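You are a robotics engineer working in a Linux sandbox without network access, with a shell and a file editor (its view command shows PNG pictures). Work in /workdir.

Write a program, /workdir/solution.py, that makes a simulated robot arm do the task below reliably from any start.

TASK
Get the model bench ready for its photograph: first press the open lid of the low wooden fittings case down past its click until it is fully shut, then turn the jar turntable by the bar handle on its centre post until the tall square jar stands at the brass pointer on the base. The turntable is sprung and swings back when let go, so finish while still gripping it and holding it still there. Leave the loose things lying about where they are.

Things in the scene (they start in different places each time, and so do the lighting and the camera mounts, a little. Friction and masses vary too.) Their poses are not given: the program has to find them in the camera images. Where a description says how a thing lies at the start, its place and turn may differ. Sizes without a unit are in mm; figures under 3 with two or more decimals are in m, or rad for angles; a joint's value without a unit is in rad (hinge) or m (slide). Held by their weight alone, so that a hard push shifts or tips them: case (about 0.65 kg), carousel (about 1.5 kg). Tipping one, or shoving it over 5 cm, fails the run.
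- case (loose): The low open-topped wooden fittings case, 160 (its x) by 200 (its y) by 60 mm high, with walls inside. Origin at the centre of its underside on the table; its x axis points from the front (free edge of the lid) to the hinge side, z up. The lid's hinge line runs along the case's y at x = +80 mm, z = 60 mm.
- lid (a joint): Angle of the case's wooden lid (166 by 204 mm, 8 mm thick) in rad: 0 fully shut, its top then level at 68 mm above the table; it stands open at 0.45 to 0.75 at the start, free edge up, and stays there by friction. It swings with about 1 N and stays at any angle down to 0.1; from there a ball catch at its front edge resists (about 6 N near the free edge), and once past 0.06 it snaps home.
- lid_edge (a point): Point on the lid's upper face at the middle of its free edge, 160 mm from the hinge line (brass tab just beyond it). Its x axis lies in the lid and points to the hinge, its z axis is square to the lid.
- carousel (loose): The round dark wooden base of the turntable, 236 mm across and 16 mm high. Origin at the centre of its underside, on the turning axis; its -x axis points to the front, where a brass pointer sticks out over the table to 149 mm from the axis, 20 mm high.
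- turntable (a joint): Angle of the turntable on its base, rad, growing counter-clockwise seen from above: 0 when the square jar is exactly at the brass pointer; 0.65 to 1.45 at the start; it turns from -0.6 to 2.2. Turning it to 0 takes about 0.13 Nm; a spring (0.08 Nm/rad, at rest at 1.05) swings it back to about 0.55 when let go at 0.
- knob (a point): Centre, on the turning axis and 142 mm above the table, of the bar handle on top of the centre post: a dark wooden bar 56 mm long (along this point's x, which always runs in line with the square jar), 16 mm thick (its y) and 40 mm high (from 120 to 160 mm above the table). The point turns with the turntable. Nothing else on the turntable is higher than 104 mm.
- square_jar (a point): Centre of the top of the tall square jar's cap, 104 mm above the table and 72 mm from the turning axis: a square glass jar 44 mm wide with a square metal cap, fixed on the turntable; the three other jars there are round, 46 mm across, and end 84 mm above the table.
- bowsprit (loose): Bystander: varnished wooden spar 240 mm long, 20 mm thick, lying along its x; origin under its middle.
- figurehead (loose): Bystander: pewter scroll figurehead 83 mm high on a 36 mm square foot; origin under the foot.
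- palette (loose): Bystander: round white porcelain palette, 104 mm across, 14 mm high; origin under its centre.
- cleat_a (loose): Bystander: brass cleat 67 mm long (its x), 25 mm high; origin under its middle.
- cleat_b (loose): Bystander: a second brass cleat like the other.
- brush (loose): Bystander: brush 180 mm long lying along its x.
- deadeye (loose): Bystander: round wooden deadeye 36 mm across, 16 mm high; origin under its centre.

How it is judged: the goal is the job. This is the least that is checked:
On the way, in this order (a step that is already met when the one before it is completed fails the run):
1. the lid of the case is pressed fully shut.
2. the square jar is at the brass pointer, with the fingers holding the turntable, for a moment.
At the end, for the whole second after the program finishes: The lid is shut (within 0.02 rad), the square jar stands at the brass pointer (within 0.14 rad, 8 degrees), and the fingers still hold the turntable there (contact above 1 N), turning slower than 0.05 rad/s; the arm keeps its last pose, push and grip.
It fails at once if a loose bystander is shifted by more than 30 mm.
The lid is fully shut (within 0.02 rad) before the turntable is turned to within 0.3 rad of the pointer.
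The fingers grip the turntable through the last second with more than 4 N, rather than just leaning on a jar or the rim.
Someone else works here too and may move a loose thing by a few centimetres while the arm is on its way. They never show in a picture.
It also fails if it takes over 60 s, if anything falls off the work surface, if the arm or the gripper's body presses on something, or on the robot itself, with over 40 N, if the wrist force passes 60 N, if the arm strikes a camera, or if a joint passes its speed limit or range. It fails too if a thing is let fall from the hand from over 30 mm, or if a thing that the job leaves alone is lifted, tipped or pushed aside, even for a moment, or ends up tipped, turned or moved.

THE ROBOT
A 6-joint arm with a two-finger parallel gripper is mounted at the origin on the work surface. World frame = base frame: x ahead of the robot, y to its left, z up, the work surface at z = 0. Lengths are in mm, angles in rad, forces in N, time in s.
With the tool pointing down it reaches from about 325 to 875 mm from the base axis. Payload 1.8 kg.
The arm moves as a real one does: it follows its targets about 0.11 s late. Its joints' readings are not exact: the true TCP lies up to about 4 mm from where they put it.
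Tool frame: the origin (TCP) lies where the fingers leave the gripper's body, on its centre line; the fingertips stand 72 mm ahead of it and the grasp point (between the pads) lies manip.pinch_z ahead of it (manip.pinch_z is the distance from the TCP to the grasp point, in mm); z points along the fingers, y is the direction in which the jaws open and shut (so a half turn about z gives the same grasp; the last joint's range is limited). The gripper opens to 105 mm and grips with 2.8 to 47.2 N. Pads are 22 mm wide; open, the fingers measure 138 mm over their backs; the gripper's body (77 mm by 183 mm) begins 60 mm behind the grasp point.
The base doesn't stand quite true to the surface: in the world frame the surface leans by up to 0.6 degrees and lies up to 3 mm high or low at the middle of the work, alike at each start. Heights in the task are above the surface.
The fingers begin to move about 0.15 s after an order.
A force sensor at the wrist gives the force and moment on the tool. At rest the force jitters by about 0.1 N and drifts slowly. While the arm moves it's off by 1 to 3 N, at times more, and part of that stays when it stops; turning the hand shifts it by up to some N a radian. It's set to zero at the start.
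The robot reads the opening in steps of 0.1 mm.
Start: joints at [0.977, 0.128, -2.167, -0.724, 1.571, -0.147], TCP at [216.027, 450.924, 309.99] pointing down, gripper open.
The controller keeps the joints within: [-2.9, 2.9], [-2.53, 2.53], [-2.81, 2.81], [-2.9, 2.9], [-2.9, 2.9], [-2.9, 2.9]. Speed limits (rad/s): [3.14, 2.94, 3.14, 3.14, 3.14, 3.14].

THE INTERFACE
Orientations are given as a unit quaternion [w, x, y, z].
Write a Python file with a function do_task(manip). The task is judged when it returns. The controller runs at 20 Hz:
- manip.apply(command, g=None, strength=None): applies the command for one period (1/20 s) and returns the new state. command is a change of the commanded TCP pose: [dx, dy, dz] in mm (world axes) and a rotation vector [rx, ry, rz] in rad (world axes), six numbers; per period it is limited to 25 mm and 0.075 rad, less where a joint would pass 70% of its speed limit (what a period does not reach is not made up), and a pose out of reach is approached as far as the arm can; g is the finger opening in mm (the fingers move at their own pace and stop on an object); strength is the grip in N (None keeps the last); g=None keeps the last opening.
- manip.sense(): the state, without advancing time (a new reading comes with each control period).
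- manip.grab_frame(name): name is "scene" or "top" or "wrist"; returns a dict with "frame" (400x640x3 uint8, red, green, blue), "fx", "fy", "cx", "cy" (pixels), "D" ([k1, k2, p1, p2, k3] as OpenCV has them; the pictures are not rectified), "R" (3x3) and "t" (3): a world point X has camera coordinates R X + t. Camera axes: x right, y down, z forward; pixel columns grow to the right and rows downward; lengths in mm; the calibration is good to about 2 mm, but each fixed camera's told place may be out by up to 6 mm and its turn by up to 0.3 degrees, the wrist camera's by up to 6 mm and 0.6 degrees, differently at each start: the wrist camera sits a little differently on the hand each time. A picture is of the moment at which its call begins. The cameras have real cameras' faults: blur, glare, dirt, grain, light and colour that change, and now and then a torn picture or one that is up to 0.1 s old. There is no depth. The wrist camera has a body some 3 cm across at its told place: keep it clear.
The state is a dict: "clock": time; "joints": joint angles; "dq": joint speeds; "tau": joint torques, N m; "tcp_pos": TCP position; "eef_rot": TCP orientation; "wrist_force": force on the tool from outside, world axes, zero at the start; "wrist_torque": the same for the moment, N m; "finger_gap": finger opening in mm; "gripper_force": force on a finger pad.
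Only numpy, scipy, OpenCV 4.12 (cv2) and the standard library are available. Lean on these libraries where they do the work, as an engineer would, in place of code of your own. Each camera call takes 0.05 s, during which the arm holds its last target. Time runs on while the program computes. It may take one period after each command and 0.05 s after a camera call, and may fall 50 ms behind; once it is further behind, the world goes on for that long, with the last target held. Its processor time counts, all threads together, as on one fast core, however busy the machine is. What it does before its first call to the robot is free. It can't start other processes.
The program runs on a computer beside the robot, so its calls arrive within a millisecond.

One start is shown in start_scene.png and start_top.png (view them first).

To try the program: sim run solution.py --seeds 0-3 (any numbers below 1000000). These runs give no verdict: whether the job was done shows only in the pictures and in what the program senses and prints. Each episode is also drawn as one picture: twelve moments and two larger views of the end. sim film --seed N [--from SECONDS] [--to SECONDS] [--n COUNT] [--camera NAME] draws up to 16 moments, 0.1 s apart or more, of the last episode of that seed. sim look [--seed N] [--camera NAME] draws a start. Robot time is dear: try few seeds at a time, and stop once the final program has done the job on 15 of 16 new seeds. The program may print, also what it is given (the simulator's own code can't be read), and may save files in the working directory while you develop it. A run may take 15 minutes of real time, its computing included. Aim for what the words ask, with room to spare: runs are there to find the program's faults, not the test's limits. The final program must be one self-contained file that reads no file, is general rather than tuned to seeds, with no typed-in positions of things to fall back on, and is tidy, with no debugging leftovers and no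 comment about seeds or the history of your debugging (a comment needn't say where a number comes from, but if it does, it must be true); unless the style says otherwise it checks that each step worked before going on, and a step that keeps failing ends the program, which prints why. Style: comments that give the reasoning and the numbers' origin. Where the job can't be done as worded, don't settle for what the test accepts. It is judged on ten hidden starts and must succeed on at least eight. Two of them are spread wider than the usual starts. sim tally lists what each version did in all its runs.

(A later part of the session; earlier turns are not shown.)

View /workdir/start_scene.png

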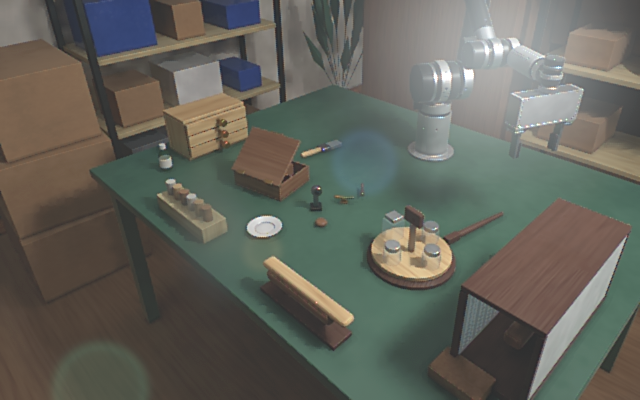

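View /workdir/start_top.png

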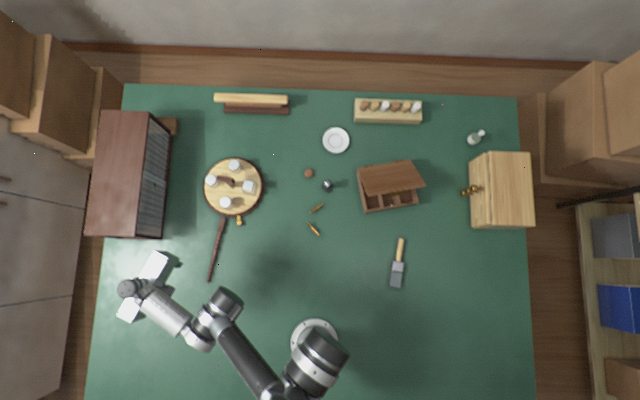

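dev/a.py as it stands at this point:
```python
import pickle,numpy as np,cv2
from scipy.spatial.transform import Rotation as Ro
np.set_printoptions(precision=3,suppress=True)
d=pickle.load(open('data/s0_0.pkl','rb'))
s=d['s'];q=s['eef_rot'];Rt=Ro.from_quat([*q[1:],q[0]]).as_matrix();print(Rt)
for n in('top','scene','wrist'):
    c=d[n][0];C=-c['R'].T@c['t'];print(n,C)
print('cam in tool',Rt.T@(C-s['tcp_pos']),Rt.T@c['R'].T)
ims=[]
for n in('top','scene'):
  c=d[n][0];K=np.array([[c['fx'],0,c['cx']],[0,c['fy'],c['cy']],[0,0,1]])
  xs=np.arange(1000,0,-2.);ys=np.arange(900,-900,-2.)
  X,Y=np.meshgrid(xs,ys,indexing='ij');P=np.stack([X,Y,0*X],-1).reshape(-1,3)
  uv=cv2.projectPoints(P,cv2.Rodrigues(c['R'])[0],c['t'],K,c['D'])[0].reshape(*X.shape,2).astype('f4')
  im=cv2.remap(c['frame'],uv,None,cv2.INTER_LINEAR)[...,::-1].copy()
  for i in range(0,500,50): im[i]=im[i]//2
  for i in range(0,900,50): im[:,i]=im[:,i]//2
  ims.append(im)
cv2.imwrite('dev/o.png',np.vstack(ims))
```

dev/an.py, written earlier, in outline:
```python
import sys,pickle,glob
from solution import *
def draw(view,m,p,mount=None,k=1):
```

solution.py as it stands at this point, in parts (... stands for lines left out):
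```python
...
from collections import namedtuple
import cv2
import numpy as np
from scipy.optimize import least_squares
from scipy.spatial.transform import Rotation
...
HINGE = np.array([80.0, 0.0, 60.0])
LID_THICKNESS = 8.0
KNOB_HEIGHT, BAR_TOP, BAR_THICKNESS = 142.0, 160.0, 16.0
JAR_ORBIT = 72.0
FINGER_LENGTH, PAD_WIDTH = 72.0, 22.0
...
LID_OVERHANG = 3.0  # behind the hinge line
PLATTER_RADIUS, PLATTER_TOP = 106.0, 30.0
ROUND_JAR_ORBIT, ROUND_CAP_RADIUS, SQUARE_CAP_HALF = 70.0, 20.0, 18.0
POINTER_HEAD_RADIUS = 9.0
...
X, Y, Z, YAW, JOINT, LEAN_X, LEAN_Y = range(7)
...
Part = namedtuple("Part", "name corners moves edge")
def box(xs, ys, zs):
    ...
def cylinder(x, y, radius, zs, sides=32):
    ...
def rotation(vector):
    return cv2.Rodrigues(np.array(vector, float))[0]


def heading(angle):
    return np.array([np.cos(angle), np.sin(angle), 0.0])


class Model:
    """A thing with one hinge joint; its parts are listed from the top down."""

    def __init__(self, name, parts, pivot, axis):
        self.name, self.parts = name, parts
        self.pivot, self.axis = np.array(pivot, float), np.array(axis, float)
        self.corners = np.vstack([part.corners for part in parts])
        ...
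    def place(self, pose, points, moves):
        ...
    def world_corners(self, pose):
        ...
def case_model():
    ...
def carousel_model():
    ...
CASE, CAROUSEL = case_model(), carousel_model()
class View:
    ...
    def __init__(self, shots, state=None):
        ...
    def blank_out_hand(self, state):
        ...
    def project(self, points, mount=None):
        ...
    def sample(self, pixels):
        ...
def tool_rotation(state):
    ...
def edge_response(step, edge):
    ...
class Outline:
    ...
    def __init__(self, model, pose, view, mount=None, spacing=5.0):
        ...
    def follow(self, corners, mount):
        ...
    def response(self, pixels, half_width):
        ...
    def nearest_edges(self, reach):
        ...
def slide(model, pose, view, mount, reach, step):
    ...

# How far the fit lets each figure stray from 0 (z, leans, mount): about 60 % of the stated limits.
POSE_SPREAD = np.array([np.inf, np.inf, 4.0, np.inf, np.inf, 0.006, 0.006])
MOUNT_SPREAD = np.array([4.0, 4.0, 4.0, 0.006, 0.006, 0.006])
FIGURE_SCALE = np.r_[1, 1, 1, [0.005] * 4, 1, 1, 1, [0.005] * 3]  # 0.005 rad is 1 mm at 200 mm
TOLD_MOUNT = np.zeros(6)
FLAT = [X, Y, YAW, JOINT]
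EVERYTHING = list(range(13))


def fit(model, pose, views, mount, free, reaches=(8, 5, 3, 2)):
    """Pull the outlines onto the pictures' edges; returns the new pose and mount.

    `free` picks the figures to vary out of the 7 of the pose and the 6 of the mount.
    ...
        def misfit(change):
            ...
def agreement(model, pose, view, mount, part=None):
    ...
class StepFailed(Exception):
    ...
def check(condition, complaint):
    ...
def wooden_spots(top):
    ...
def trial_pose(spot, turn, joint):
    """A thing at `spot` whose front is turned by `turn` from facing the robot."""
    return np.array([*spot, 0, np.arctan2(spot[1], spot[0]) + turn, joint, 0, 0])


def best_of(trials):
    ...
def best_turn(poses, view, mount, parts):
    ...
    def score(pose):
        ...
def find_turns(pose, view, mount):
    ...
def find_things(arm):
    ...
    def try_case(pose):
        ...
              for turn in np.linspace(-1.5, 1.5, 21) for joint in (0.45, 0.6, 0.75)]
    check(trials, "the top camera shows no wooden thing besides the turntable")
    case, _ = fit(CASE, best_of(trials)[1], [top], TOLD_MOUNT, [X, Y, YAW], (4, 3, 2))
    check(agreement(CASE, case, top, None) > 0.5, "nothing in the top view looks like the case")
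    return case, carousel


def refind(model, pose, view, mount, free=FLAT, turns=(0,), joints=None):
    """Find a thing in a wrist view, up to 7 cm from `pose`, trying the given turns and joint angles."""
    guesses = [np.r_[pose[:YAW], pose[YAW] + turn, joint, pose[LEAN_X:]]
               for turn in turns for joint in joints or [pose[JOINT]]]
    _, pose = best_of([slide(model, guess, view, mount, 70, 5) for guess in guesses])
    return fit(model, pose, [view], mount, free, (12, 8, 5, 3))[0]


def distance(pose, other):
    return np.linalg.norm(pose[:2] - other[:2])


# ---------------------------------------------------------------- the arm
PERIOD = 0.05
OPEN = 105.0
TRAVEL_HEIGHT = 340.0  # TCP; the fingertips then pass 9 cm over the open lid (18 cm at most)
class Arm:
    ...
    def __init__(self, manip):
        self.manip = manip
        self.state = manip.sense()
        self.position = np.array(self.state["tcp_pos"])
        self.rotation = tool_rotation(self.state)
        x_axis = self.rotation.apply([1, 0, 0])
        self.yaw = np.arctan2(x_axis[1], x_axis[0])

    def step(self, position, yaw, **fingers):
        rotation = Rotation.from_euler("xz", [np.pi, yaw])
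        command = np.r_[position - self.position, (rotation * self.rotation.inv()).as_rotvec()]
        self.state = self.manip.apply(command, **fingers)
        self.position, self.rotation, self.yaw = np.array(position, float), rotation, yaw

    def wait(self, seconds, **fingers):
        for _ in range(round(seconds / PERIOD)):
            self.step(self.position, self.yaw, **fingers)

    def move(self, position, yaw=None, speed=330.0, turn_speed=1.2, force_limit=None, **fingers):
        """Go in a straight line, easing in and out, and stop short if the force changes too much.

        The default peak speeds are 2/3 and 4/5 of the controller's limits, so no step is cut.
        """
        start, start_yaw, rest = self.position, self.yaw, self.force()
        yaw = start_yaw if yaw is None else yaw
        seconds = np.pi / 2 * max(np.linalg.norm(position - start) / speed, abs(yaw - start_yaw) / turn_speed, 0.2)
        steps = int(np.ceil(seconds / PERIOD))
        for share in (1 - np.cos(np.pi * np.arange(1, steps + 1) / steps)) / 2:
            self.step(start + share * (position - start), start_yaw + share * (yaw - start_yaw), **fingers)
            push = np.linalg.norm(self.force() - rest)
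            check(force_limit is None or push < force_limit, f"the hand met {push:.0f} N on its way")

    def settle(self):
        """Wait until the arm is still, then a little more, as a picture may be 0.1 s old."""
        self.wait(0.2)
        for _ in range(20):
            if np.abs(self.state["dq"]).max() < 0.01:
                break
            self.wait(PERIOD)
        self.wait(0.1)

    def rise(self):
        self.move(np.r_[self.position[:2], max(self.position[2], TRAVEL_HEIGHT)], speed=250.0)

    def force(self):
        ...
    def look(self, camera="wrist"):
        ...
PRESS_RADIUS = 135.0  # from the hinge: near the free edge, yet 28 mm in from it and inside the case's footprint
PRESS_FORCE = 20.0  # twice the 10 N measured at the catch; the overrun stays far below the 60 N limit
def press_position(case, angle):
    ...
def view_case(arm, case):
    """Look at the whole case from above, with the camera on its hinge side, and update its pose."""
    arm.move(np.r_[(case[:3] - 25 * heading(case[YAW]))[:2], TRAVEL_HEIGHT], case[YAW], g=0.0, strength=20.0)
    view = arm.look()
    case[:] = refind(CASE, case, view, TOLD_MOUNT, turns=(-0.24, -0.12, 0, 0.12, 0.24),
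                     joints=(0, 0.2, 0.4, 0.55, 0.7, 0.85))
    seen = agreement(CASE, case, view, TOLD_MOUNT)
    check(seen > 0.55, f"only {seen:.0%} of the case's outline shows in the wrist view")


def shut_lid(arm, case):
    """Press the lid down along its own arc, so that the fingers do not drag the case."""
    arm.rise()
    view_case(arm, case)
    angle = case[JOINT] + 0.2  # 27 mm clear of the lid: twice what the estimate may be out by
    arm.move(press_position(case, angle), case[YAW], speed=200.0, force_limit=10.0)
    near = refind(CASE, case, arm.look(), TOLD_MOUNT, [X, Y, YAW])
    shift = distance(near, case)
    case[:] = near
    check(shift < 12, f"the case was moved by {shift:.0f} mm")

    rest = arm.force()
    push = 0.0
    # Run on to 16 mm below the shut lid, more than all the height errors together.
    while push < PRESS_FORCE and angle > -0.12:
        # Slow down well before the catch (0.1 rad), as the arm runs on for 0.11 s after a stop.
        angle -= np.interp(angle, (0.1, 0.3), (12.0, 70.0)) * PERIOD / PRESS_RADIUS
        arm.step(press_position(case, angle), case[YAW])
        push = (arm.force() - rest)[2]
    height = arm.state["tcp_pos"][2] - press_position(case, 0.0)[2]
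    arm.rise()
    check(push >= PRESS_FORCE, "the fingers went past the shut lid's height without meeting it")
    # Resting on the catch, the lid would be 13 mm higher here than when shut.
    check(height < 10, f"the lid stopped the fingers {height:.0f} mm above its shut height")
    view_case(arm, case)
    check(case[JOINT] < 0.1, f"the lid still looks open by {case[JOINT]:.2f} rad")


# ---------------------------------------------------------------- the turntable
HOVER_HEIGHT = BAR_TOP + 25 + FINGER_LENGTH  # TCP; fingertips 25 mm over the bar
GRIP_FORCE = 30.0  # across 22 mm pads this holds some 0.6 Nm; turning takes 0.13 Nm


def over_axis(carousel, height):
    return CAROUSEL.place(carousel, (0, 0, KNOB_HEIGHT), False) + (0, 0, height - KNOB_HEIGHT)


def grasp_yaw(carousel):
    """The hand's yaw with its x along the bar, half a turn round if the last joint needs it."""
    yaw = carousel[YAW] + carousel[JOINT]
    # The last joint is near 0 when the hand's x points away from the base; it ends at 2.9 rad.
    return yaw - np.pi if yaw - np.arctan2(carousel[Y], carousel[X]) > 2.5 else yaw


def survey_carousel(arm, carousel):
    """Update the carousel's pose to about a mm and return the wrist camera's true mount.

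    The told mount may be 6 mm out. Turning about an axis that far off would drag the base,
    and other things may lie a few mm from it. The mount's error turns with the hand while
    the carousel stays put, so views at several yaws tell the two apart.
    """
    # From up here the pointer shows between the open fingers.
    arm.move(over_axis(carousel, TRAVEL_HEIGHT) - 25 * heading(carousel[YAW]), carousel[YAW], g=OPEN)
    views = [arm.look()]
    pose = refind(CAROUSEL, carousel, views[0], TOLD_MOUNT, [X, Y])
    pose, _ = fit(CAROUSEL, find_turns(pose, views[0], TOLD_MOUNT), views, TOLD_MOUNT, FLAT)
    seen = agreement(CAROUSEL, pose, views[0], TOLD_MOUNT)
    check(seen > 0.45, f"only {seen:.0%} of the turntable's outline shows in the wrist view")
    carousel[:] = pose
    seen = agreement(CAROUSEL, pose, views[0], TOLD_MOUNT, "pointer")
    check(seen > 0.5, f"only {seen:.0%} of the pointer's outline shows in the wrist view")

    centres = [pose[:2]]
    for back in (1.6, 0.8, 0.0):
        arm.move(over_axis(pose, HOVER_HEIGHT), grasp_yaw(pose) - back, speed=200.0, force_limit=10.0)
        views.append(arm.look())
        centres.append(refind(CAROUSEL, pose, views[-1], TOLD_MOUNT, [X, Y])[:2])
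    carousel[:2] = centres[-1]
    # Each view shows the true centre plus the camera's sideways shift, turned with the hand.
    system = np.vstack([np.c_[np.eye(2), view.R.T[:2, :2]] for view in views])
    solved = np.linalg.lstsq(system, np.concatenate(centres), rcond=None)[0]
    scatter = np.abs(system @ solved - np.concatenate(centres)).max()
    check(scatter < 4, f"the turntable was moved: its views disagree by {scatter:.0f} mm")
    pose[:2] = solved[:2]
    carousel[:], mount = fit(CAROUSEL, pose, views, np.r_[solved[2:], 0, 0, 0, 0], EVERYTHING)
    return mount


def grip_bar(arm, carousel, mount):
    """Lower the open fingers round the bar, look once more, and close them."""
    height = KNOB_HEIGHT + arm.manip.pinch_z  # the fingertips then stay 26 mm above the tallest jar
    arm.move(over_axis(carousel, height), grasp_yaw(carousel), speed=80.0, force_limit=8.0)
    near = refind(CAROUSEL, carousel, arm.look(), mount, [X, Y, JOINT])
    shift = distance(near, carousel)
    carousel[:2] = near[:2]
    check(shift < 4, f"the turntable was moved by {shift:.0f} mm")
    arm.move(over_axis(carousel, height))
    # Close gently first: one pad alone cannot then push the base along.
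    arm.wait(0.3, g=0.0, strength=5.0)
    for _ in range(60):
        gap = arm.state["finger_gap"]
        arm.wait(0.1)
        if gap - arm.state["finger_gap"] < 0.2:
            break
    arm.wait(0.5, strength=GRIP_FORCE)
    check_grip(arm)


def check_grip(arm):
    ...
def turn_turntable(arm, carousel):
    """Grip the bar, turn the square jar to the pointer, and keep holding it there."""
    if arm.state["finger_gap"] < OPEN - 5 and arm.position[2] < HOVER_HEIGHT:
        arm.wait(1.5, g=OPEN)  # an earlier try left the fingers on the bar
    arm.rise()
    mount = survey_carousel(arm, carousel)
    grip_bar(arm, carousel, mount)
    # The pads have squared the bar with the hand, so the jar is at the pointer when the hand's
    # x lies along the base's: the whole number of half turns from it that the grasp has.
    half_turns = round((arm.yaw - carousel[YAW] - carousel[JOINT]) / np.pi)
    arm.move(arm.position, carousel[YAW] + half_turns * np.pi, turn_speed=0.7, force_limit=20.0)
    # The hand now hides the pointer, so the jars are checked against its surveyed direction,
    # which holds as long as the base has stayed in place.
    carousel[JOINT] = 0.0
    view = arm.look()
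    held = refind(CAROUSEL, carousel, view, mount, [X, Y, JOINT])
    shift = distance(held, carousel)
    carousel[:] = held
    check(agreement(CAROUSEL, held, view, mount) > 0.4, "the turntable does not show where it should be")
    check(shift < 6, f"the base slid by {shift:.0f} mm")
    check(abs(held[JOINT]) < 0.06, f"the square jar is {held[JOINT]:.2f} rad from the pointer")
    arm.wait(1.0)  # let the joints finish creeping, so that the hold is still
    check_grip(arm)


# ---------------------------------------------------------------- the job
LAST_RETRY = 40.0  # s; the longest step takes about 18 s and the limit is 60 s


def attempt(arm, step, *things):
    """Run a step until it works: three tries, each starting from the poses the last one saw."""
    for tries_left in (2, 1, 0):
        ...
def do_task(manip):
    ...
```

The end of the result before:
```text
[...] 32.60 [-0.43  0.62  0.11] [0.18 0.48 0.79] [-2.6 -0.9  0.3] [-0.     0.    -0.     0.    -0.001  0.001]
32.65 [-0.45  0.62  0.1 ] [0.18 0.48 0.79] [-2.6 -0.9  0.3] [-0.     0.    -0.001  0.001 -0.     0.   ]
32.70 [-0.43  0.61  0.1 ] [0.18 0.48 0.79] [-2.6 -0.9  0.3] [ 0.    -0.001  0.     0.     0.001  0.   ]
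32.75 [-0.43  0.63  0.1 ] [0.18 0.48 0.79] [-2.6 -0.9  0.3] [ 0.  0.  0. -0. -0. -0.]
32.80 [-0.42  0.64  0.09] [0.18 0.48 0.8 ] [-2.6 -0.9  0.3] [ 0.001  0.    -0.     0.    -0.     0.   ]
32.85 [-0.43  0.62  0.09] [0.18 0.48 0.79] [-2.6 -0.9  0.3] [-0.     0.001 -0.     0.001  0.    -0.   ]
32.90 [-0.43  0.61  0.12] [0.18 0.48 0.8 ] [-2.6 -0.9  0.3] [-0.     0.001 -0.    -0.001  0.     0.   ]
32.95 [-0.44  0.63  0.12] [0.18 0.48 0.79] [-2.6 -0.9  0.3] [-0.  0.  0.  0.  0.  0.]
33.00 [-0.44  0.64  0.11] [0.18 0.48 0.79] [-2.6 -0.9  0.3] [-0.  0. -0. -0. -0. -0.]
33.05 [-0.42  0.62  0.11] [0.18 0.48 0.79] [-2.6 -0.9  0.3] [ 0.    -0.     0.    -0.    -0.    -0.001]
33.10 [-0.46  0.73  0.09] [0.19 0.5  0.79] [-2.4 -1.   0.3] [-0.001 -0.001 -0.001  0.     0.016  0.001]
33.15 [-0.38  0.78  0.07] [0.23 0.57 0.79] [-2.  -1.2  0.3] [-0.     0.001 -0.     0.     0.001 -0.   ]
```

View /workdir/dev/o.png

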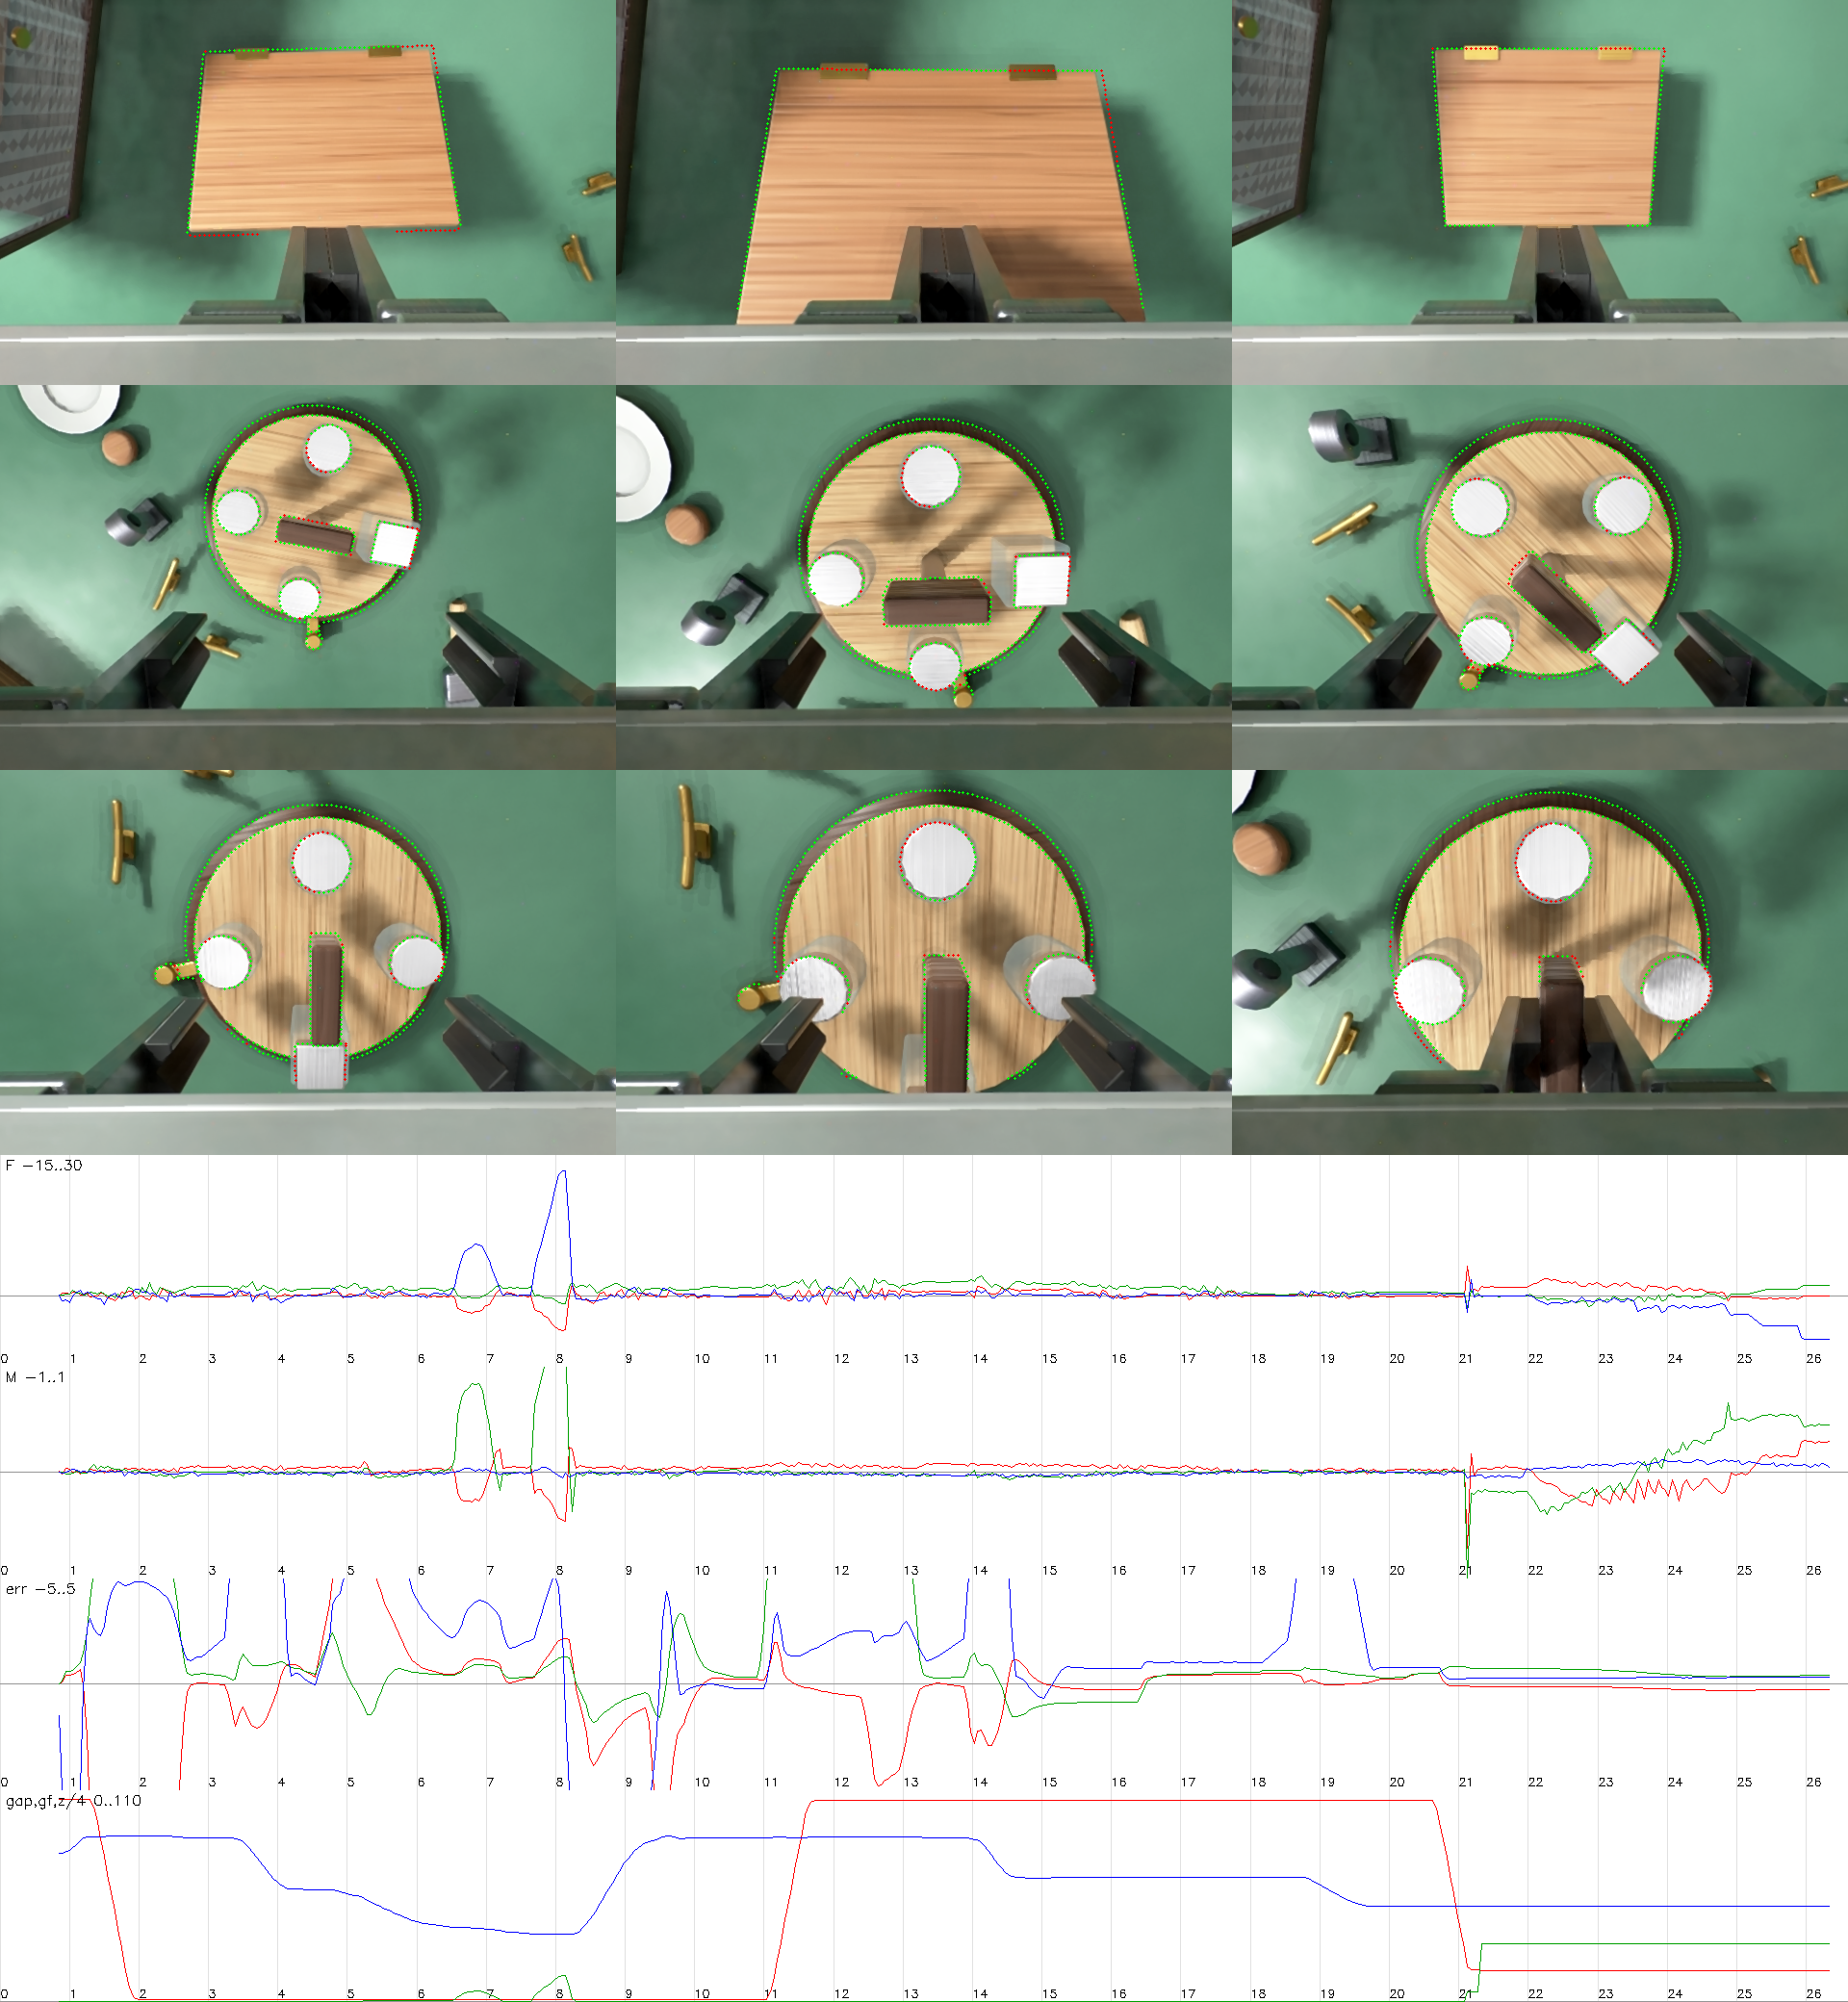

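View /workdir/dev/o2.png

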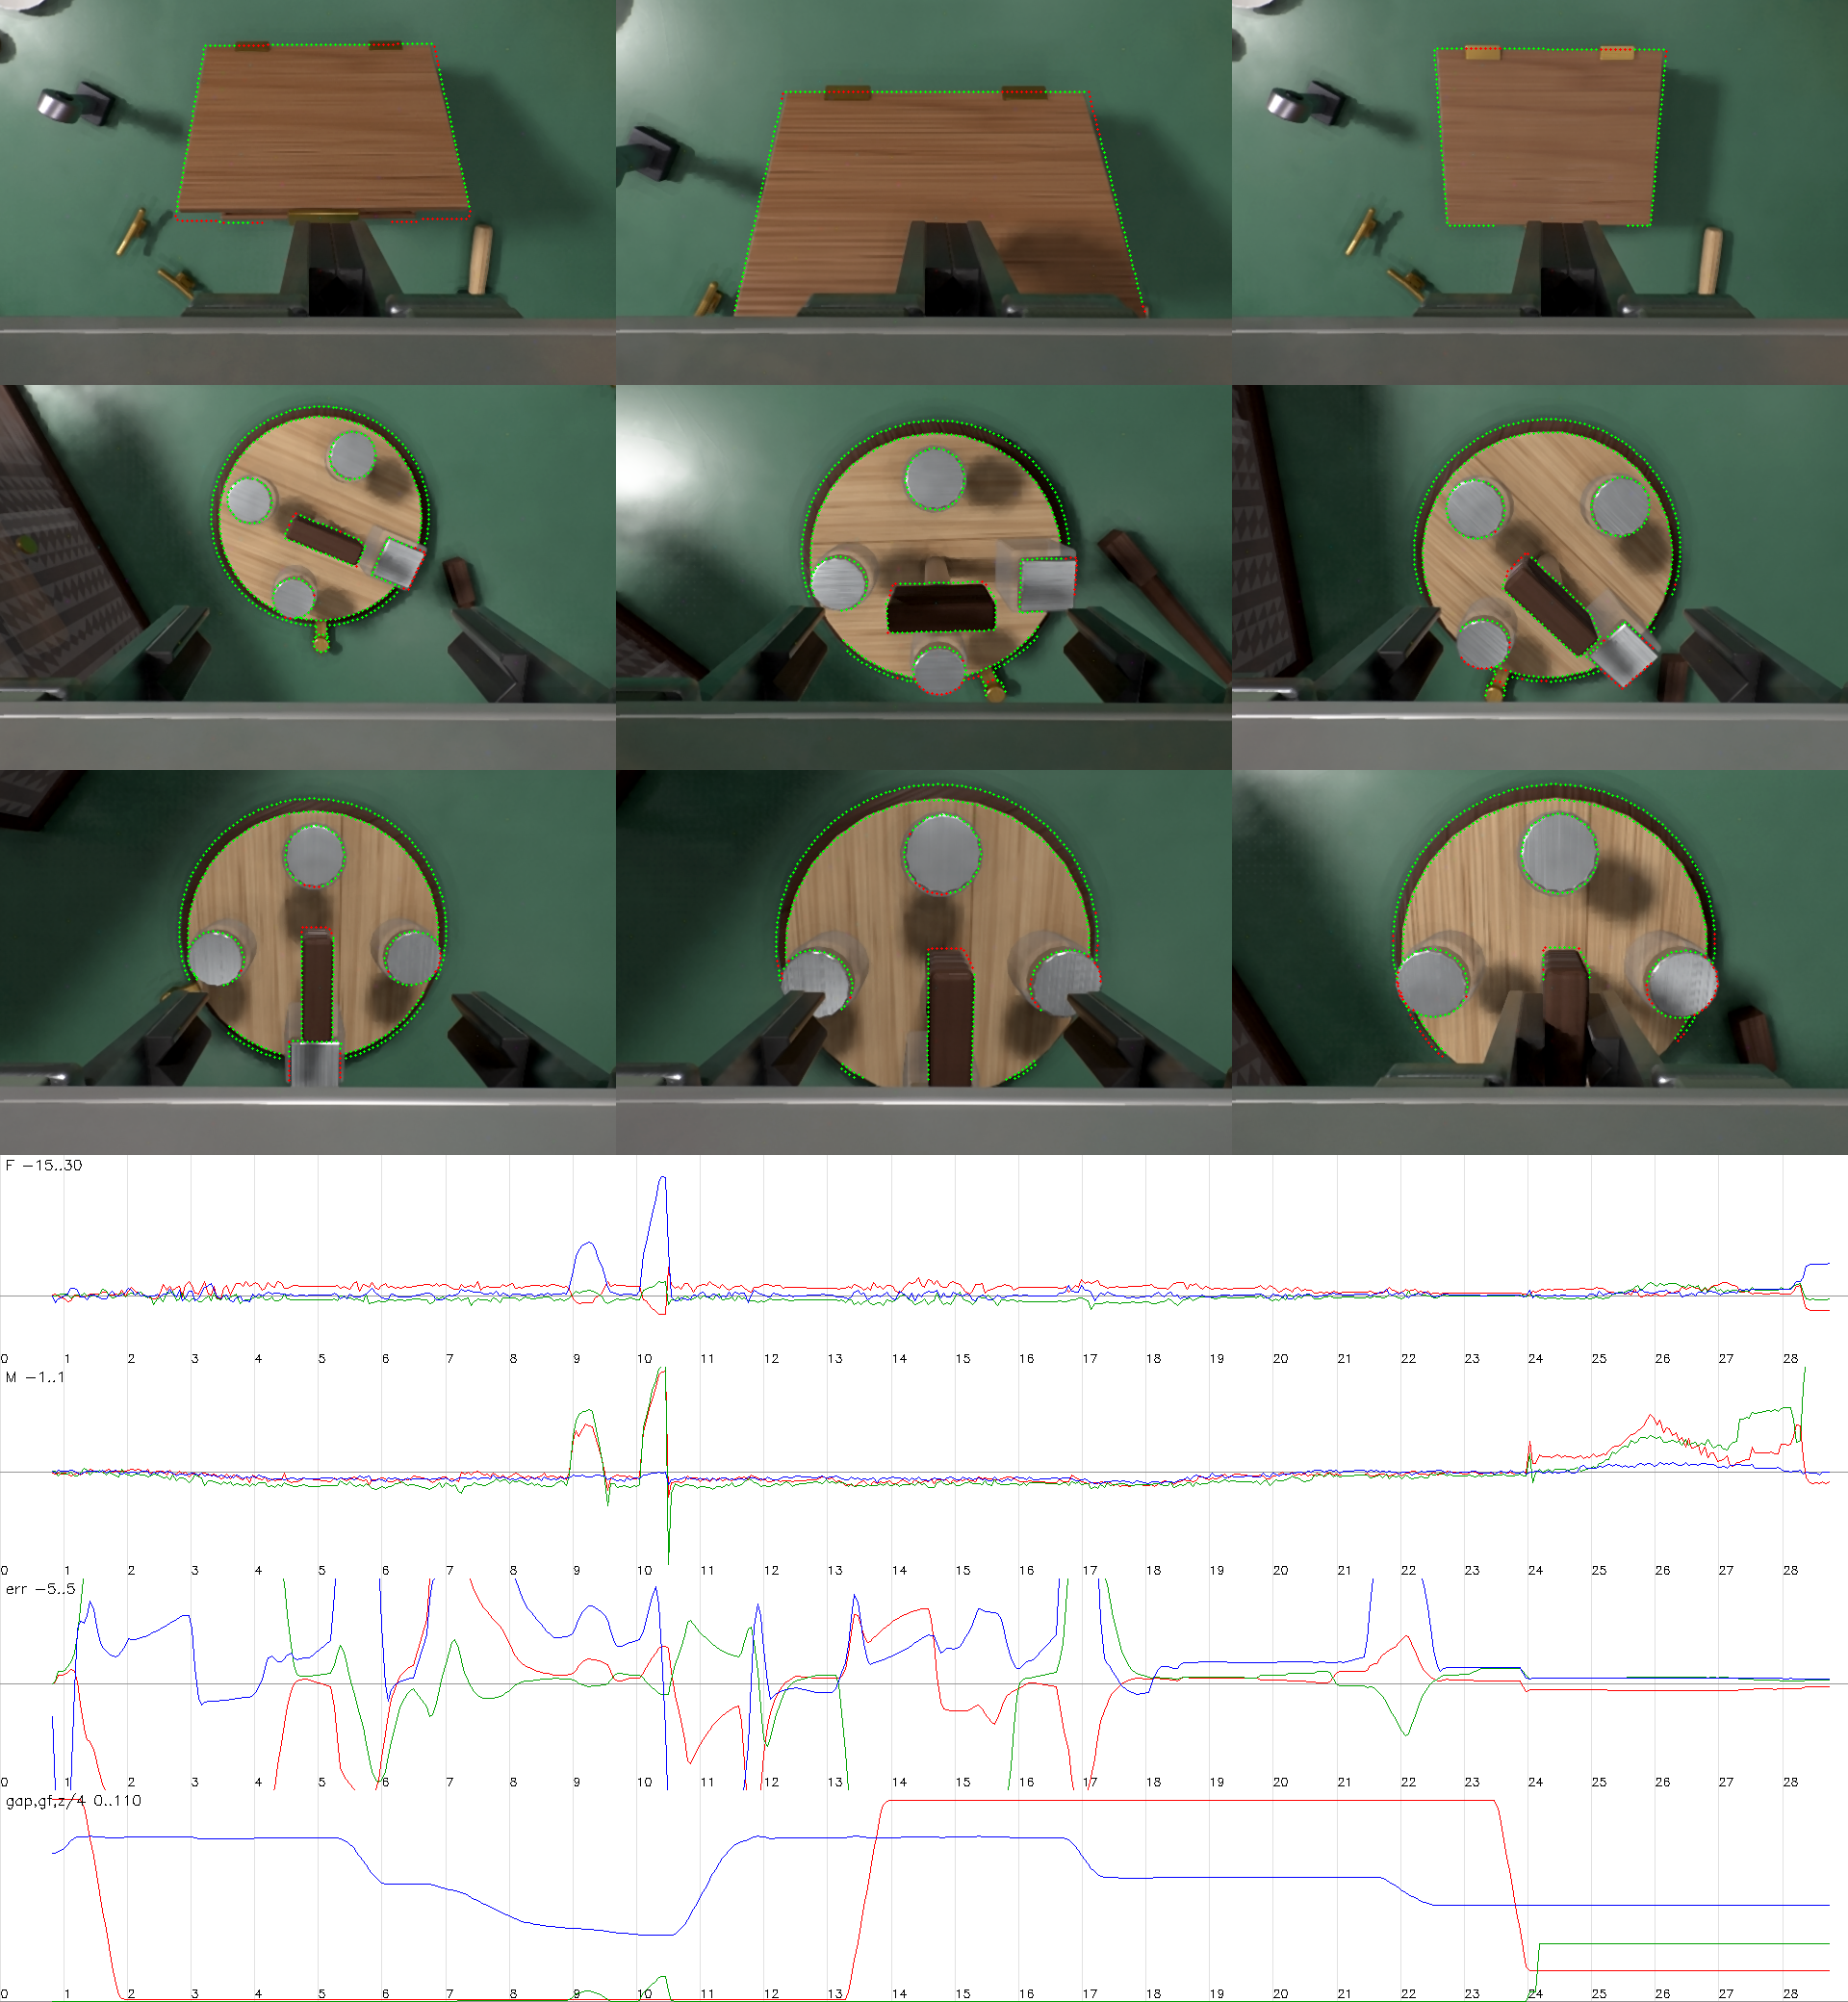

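```bash
cd /workdir; python3 - <<'E'
s=open('solution.py').read()
def rep(a,b):
    global s
    assert s.count(a)==1,a
    s=s.replace(a,b)
def sec(a,b,new):
    global s
    i=s.index(a);j=s.index(b,i);s=s[:i]+new+s[j:]
rep("EVERYTHING = list(range(13))","MOUNT_DEPTH = 9  # the mount's shift along the line of sight, which sets the picture's scale\nEVERYTHING = list(range(13))")
sec("def refind(","def distance(",'''def refind(model, pose, view, mount, free, turns=(0,), joints=None):
    """Find a thing in a wrist view, up to 7 cm from `pose`, trying the given turns and joint angles."""
    guesses = [np.r_[pose[:YAW], pose[YAW] + turn, joint, pose[LEAN_X:]]
               for turn in turns for joint in joints or [pose[JOINT]]]
    _, pose = best_of([slide(model, guess, view, mount, 70, 5) for guess in guesses])
    pose, mount = fit(model, pose, [view], mount, free + [MOUNT_DEPTH], (12, 8, 5, 3))
    # A true match scores 0.7 or more; shadows, glare and the brass hinges take the rest.
    seen = agreement(model, pose, view, mount)
    check(seen > 0.4, f"only {seen:.0%} of the {model.name}'s outline shows in the wrist view")
    return pose


''')
sec("    view = arm.look()\n    case[:] = refind","def shut_lid",'''    case[:] = refind(CASE, case, arm.look(), TOLD_MOUNT, FLAT,
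                     turns=(-0.24, -0.12, 0, 0.12, 0.24), joints=(0, 0.2, 0.4, 0.55, 0.7, 0.85))


''')
sec("    pose, _ = fit(CAROUSEL, find_turns(pose, views[0]","    check(seen > 0.5, f\"only {seen:.0%} of the pointer",'''    pose, mount = fit(CAROUSEL, find_turns(pose, views[0], TOLD_MOUNT), views, TOLD_MOUNT, FLAT + [MOUNT_DEPTH])
    carousel[:] = pose
    seen = agreement(CAROUSEL, pose, views[0], mount, "pointer")
''')
rep("    pose = refind(CAROUSEL, carousel, views[0], TOLD_MOUNT, [X, Y])\n","    pose = refind(CAROUSEL, carousel, views[0], TOLD_MOUNT, [X, Y])\n")
sec("    def step(self","    def wait(",'''    def step(self, position, yaw, **fingers):
        """Command a pose for one period; `fingers` are manip.apply's g and strength."""
        rotation = Rotation.from_euler("xz", [np.pi, yaw])
        command = np.r_[position - self.position, (rotation * self.rotation.inv()).as_rotvec()]
        if self.bearing_down is not None:
            # The arm's stiffness is some 15 N/mm, so this settles in about a second.
            command[2] += np.clip(0.005 * (self.force()[2] - self.bearing_down), -0.05, 0.05)
        self.state = self.manip.apply(command, **fingers)
        self.position, self.rotation, self.yaw = np.array(position, float), rotation, yaw

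''')
rep("        self.yaw = np.arctan2(x_axis[1], x_axis[0])\n","        self.yaw = np.arctan2(x_axis[1], x_axis[0])\n        self.bearing_down = None  # if set, the height gives so as to keep the upward force at this reading\n")
sec("        \"\"\"Go in a straight line","            push = ",'''        """Go to a pose, easing in and out, and stop short if the force changes by `force_limit`.

        The path curves round the base, so a long move cannot cut inside the arm's reach. The
        default peak speeds are 2/3 and 4/5 of the controller's limits, so no step is cut.
        """
        start = np.r_[np.hypot(*self.position[:2]), bearing(self.position), self.position[2], self.yaw]
        change = np.r_[np.hypot(*position[:2]), bearing(position), position[2], self.yaw if yaw is None else yaw] - start
        length = np.linalg.norm(change[:3] * (1, start[0] + change[0] / 2, 1))
        steps = int(np.ceil(np.pi / 2 * max(length / speed, abs(change[3]) / turn_speed, 0.2) / PERIOD))
        rest = self.force()
        for share in (1 - np.cos(np.pi * np.arange(1, steps + 1) / steps)) / 2:
            radius, direction, height, turn = start + share * change
            self.step(radius * heading(direction) + (0, 0, height), turn, **fingers)
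''')
rep("""        self.wait(0.1)

    def rise""","""        self.wait(0.1)
        # The joints stop within about 2 mm. Any more is a move the controller cut short.
        if np.linalg.norm(self.state["tcp_pos"] - self.position) > 5:
            self.position = np.array(self.state["tcp_pos"])

    def rise""")
rep("class Model:","def bearing(point):\n    return np.arctan2(point[1], point[0])\n\n\nclass Model:")
rep("np.arctan2(spot[1], spot[0])","bearing(spot)")
rep("np.arctan2(carousel[Y], carousel[X])","bearing(carousel)")
rep("        x_axis = self.rotation.apply([1, 0, 0])\n        self.yaw = np.arctan2(x_axis[1], x_axis[0])\n","        self.yaw = bearing(self.rotation.apply([1, 0, 0]))\n")
sec("def grip_bar(","# ---------------------------------------------------------------- the job",'''def check_in_place(arm, carousel, mount, tolerance):
    """Update the carousel's centre and angle from a close view, and check that it has not shifted."""
    near = refind(CAROUSEL, carousel, arm.look(), mount, [X, Y, JOINT])
    shift = distance(near, carousel)
    carousel[:] = near
    check(shift < tolerance, f"the turntable's base has shifted by {shift:.0f} mm")


def check_grip(arm, least_force):
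    gap, force = arm.state["finger_gap"], arm.state["gripper_force"]
    check(abs(gap - BAR_THICKNESS) < 3 and force > least_force,
          f"the fingers are not holding the bar: gap {gap:.1f} mm, {force:.0f} N")


def grip_bar(arm, carousel, mount):
    """Lower the open fingers round the bar, look once more, and close them."""
    height = KNOB_HEIGHT + arm.manip.pinch_z  # the fingertips then stay 26 mm above the tallest jar
    arm.move(over_axis(carousel, height), grasp_yaw(carousel), speed=80.0, force_limit=8.0)
    check_in_place(arm, carousel, mount, 4.0)
    arm.move(over_axis(carousel, height))
    arm.settle()
    rest = arm.force()
    # Meet the bar slowly and weakly, so that one pad alone cannot shove the base.
    for gap in np.r_[np.linspace(OPEN, 26, 10), np.linspace(26, 10, 12), 0]:
        arm.wait(PERIOD, g=gap, strength=5.0)
    check_in_place(arm, carousel, mount, 4.0)
    check_grip(arm, 2.0)
    # Left alone, the joints creep enough to lift half the carousel's weight off the bench,
    # and the spring could then turn the base. A light push keeps it seated.
    arm.bearing_down = rest[2] + SEATING_FORCE
    arm.wait(0.6, strength=GRIP_FORCE)
    check_grip(arm, GRIP_FORCE / 2)


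def turn_turntable(arm, carousel):
    """Grip the bar, turn the square jar to the pointer, and keep holding it there."""
    arm.bearing_down = None
    if arm.position[2] < HOVER_HEIGHT:
        arm.wait(1.0, g=OPEN)  # an earlier try may have left the fingers on the bar
    arm.rise()
    mount = survey_carousel(arm, carousel)
    grip_bar(arm, carousel, mount)
    # The pads have squared the bar with the hand, so the jar is at the pointer when the hand's
    # x lies along the base's x, give or take the half turn that the grasp may have.
    half_turns = round((arm.yaw - carousel[YAW] - carousel[JOINT]) / np.pi)
    arm.move(arm.position, carousel[YAW] + half_turns * np.pi, turn_speed=0.7, force_limit=20.0)
    # The hand now hides the pointer, so the jars are checked against its surveyed direction,
    # which holds as long as the base has stayed in place.
    carousel[JOINT] = 0.0
    check_in_place(arm, carousel, mount, 6.0)
    check(abs(carousel[JOINT]) < 0.06, f"the square jar is {carousel[JOINT]:.2f} rad from the pointer")
    arm.wait(1.0)  # let the joints finish creeping, so that the hold is still
    check_grip(arm, GRIP_FORCE / 2)


''')
rep("turning takes 0.13 Nm\n","turning takes 0.13 Nm\nSEATING_FORCE = 6.0\n")
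open('solution.py','w').write(s)
E
cat > dev/g.py <<'E'
from an import *
import solution as S_
def dog(top):
    cell=5.
    xs, ys = np.meshgrid(np.arange(100, 950, cell), np.arange(-750, 750, cell), indexing="ij")
    rg = top.sample(top.project(np.dstack([xs, ys, np.full_like(xs, 40.0)])))[..., 1]
    b=cv2.GaussianBlur(rg,(0,0),55/cell)-cv2.GaussianBlur(rg,(0,0),110/cell)
    pk=(b==cv2.dilate(b,np.ones((15,15))))&(np.hypot(xs, ys) > 300) & (np.hypot(xs, ys) < 900)
    return np.c_[xs[pk],ys[pk]][np.argsort(-b[pk])[:5]]
orig=S_.wooden_spots
class A:
    def __init__(s,v): s.v=v
    def look(s,n): return s.v[n=='scene']
yy,xx=np.mgrid[:400,:640];rng=np.random.default_rng(0)
for amt in (0,.4,.7):
 res={'orig':[],'dog':[]}
 for f in sorted(glob.glob('data/r[ab]_*')):
  L=pickle.load(open(f,'rb'));V=[View(*v) for v in L['views'][:2]];S_.wooden_spots=orig;ref=find_things(A(V))
  for p in ref[:2 if amt else 1]:
    u=V[0].project(p[:3])+rng.normal(0,25,2);w=amt*np.exp(-((xx-u[0])**2+(yy-u[1])**2)/2/70**2)[...,None]
    sh=[dict(s,frame=np.clip(s['frame']+255*w,0,255).astype('u1')) for s in L['views'][0][0]]
    for n,fn in(('orig',orig),('dog',dog)):
        S_.wooden_spots=fn
        try: r=find_things(A([View(sh),V[1]]));res[n].append(int(max(distance(a,b) for a,b in zip(r,ref))<15 and max(abs(a[3]-b[3]) for a,b in zip(r,ref))<.2))
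        except StepFailed as e: res[n].append('F')
 print(amt,{k:''.join(map(str,v)) for k,v in res.items()})
E
python3 dev/g.py
```

```text
0 {'orig': '1111111111', 'dog': '1111111111'}
0.4 {'orig': '1F111111111F0F111111', 'dog': '111F1111111111111111'}
0.7 {'orig': 'FFFF1FFFFFFFFFFFFFFF', 'dog': 'F1FF1F11FF1FFF1F1F1F'}
```

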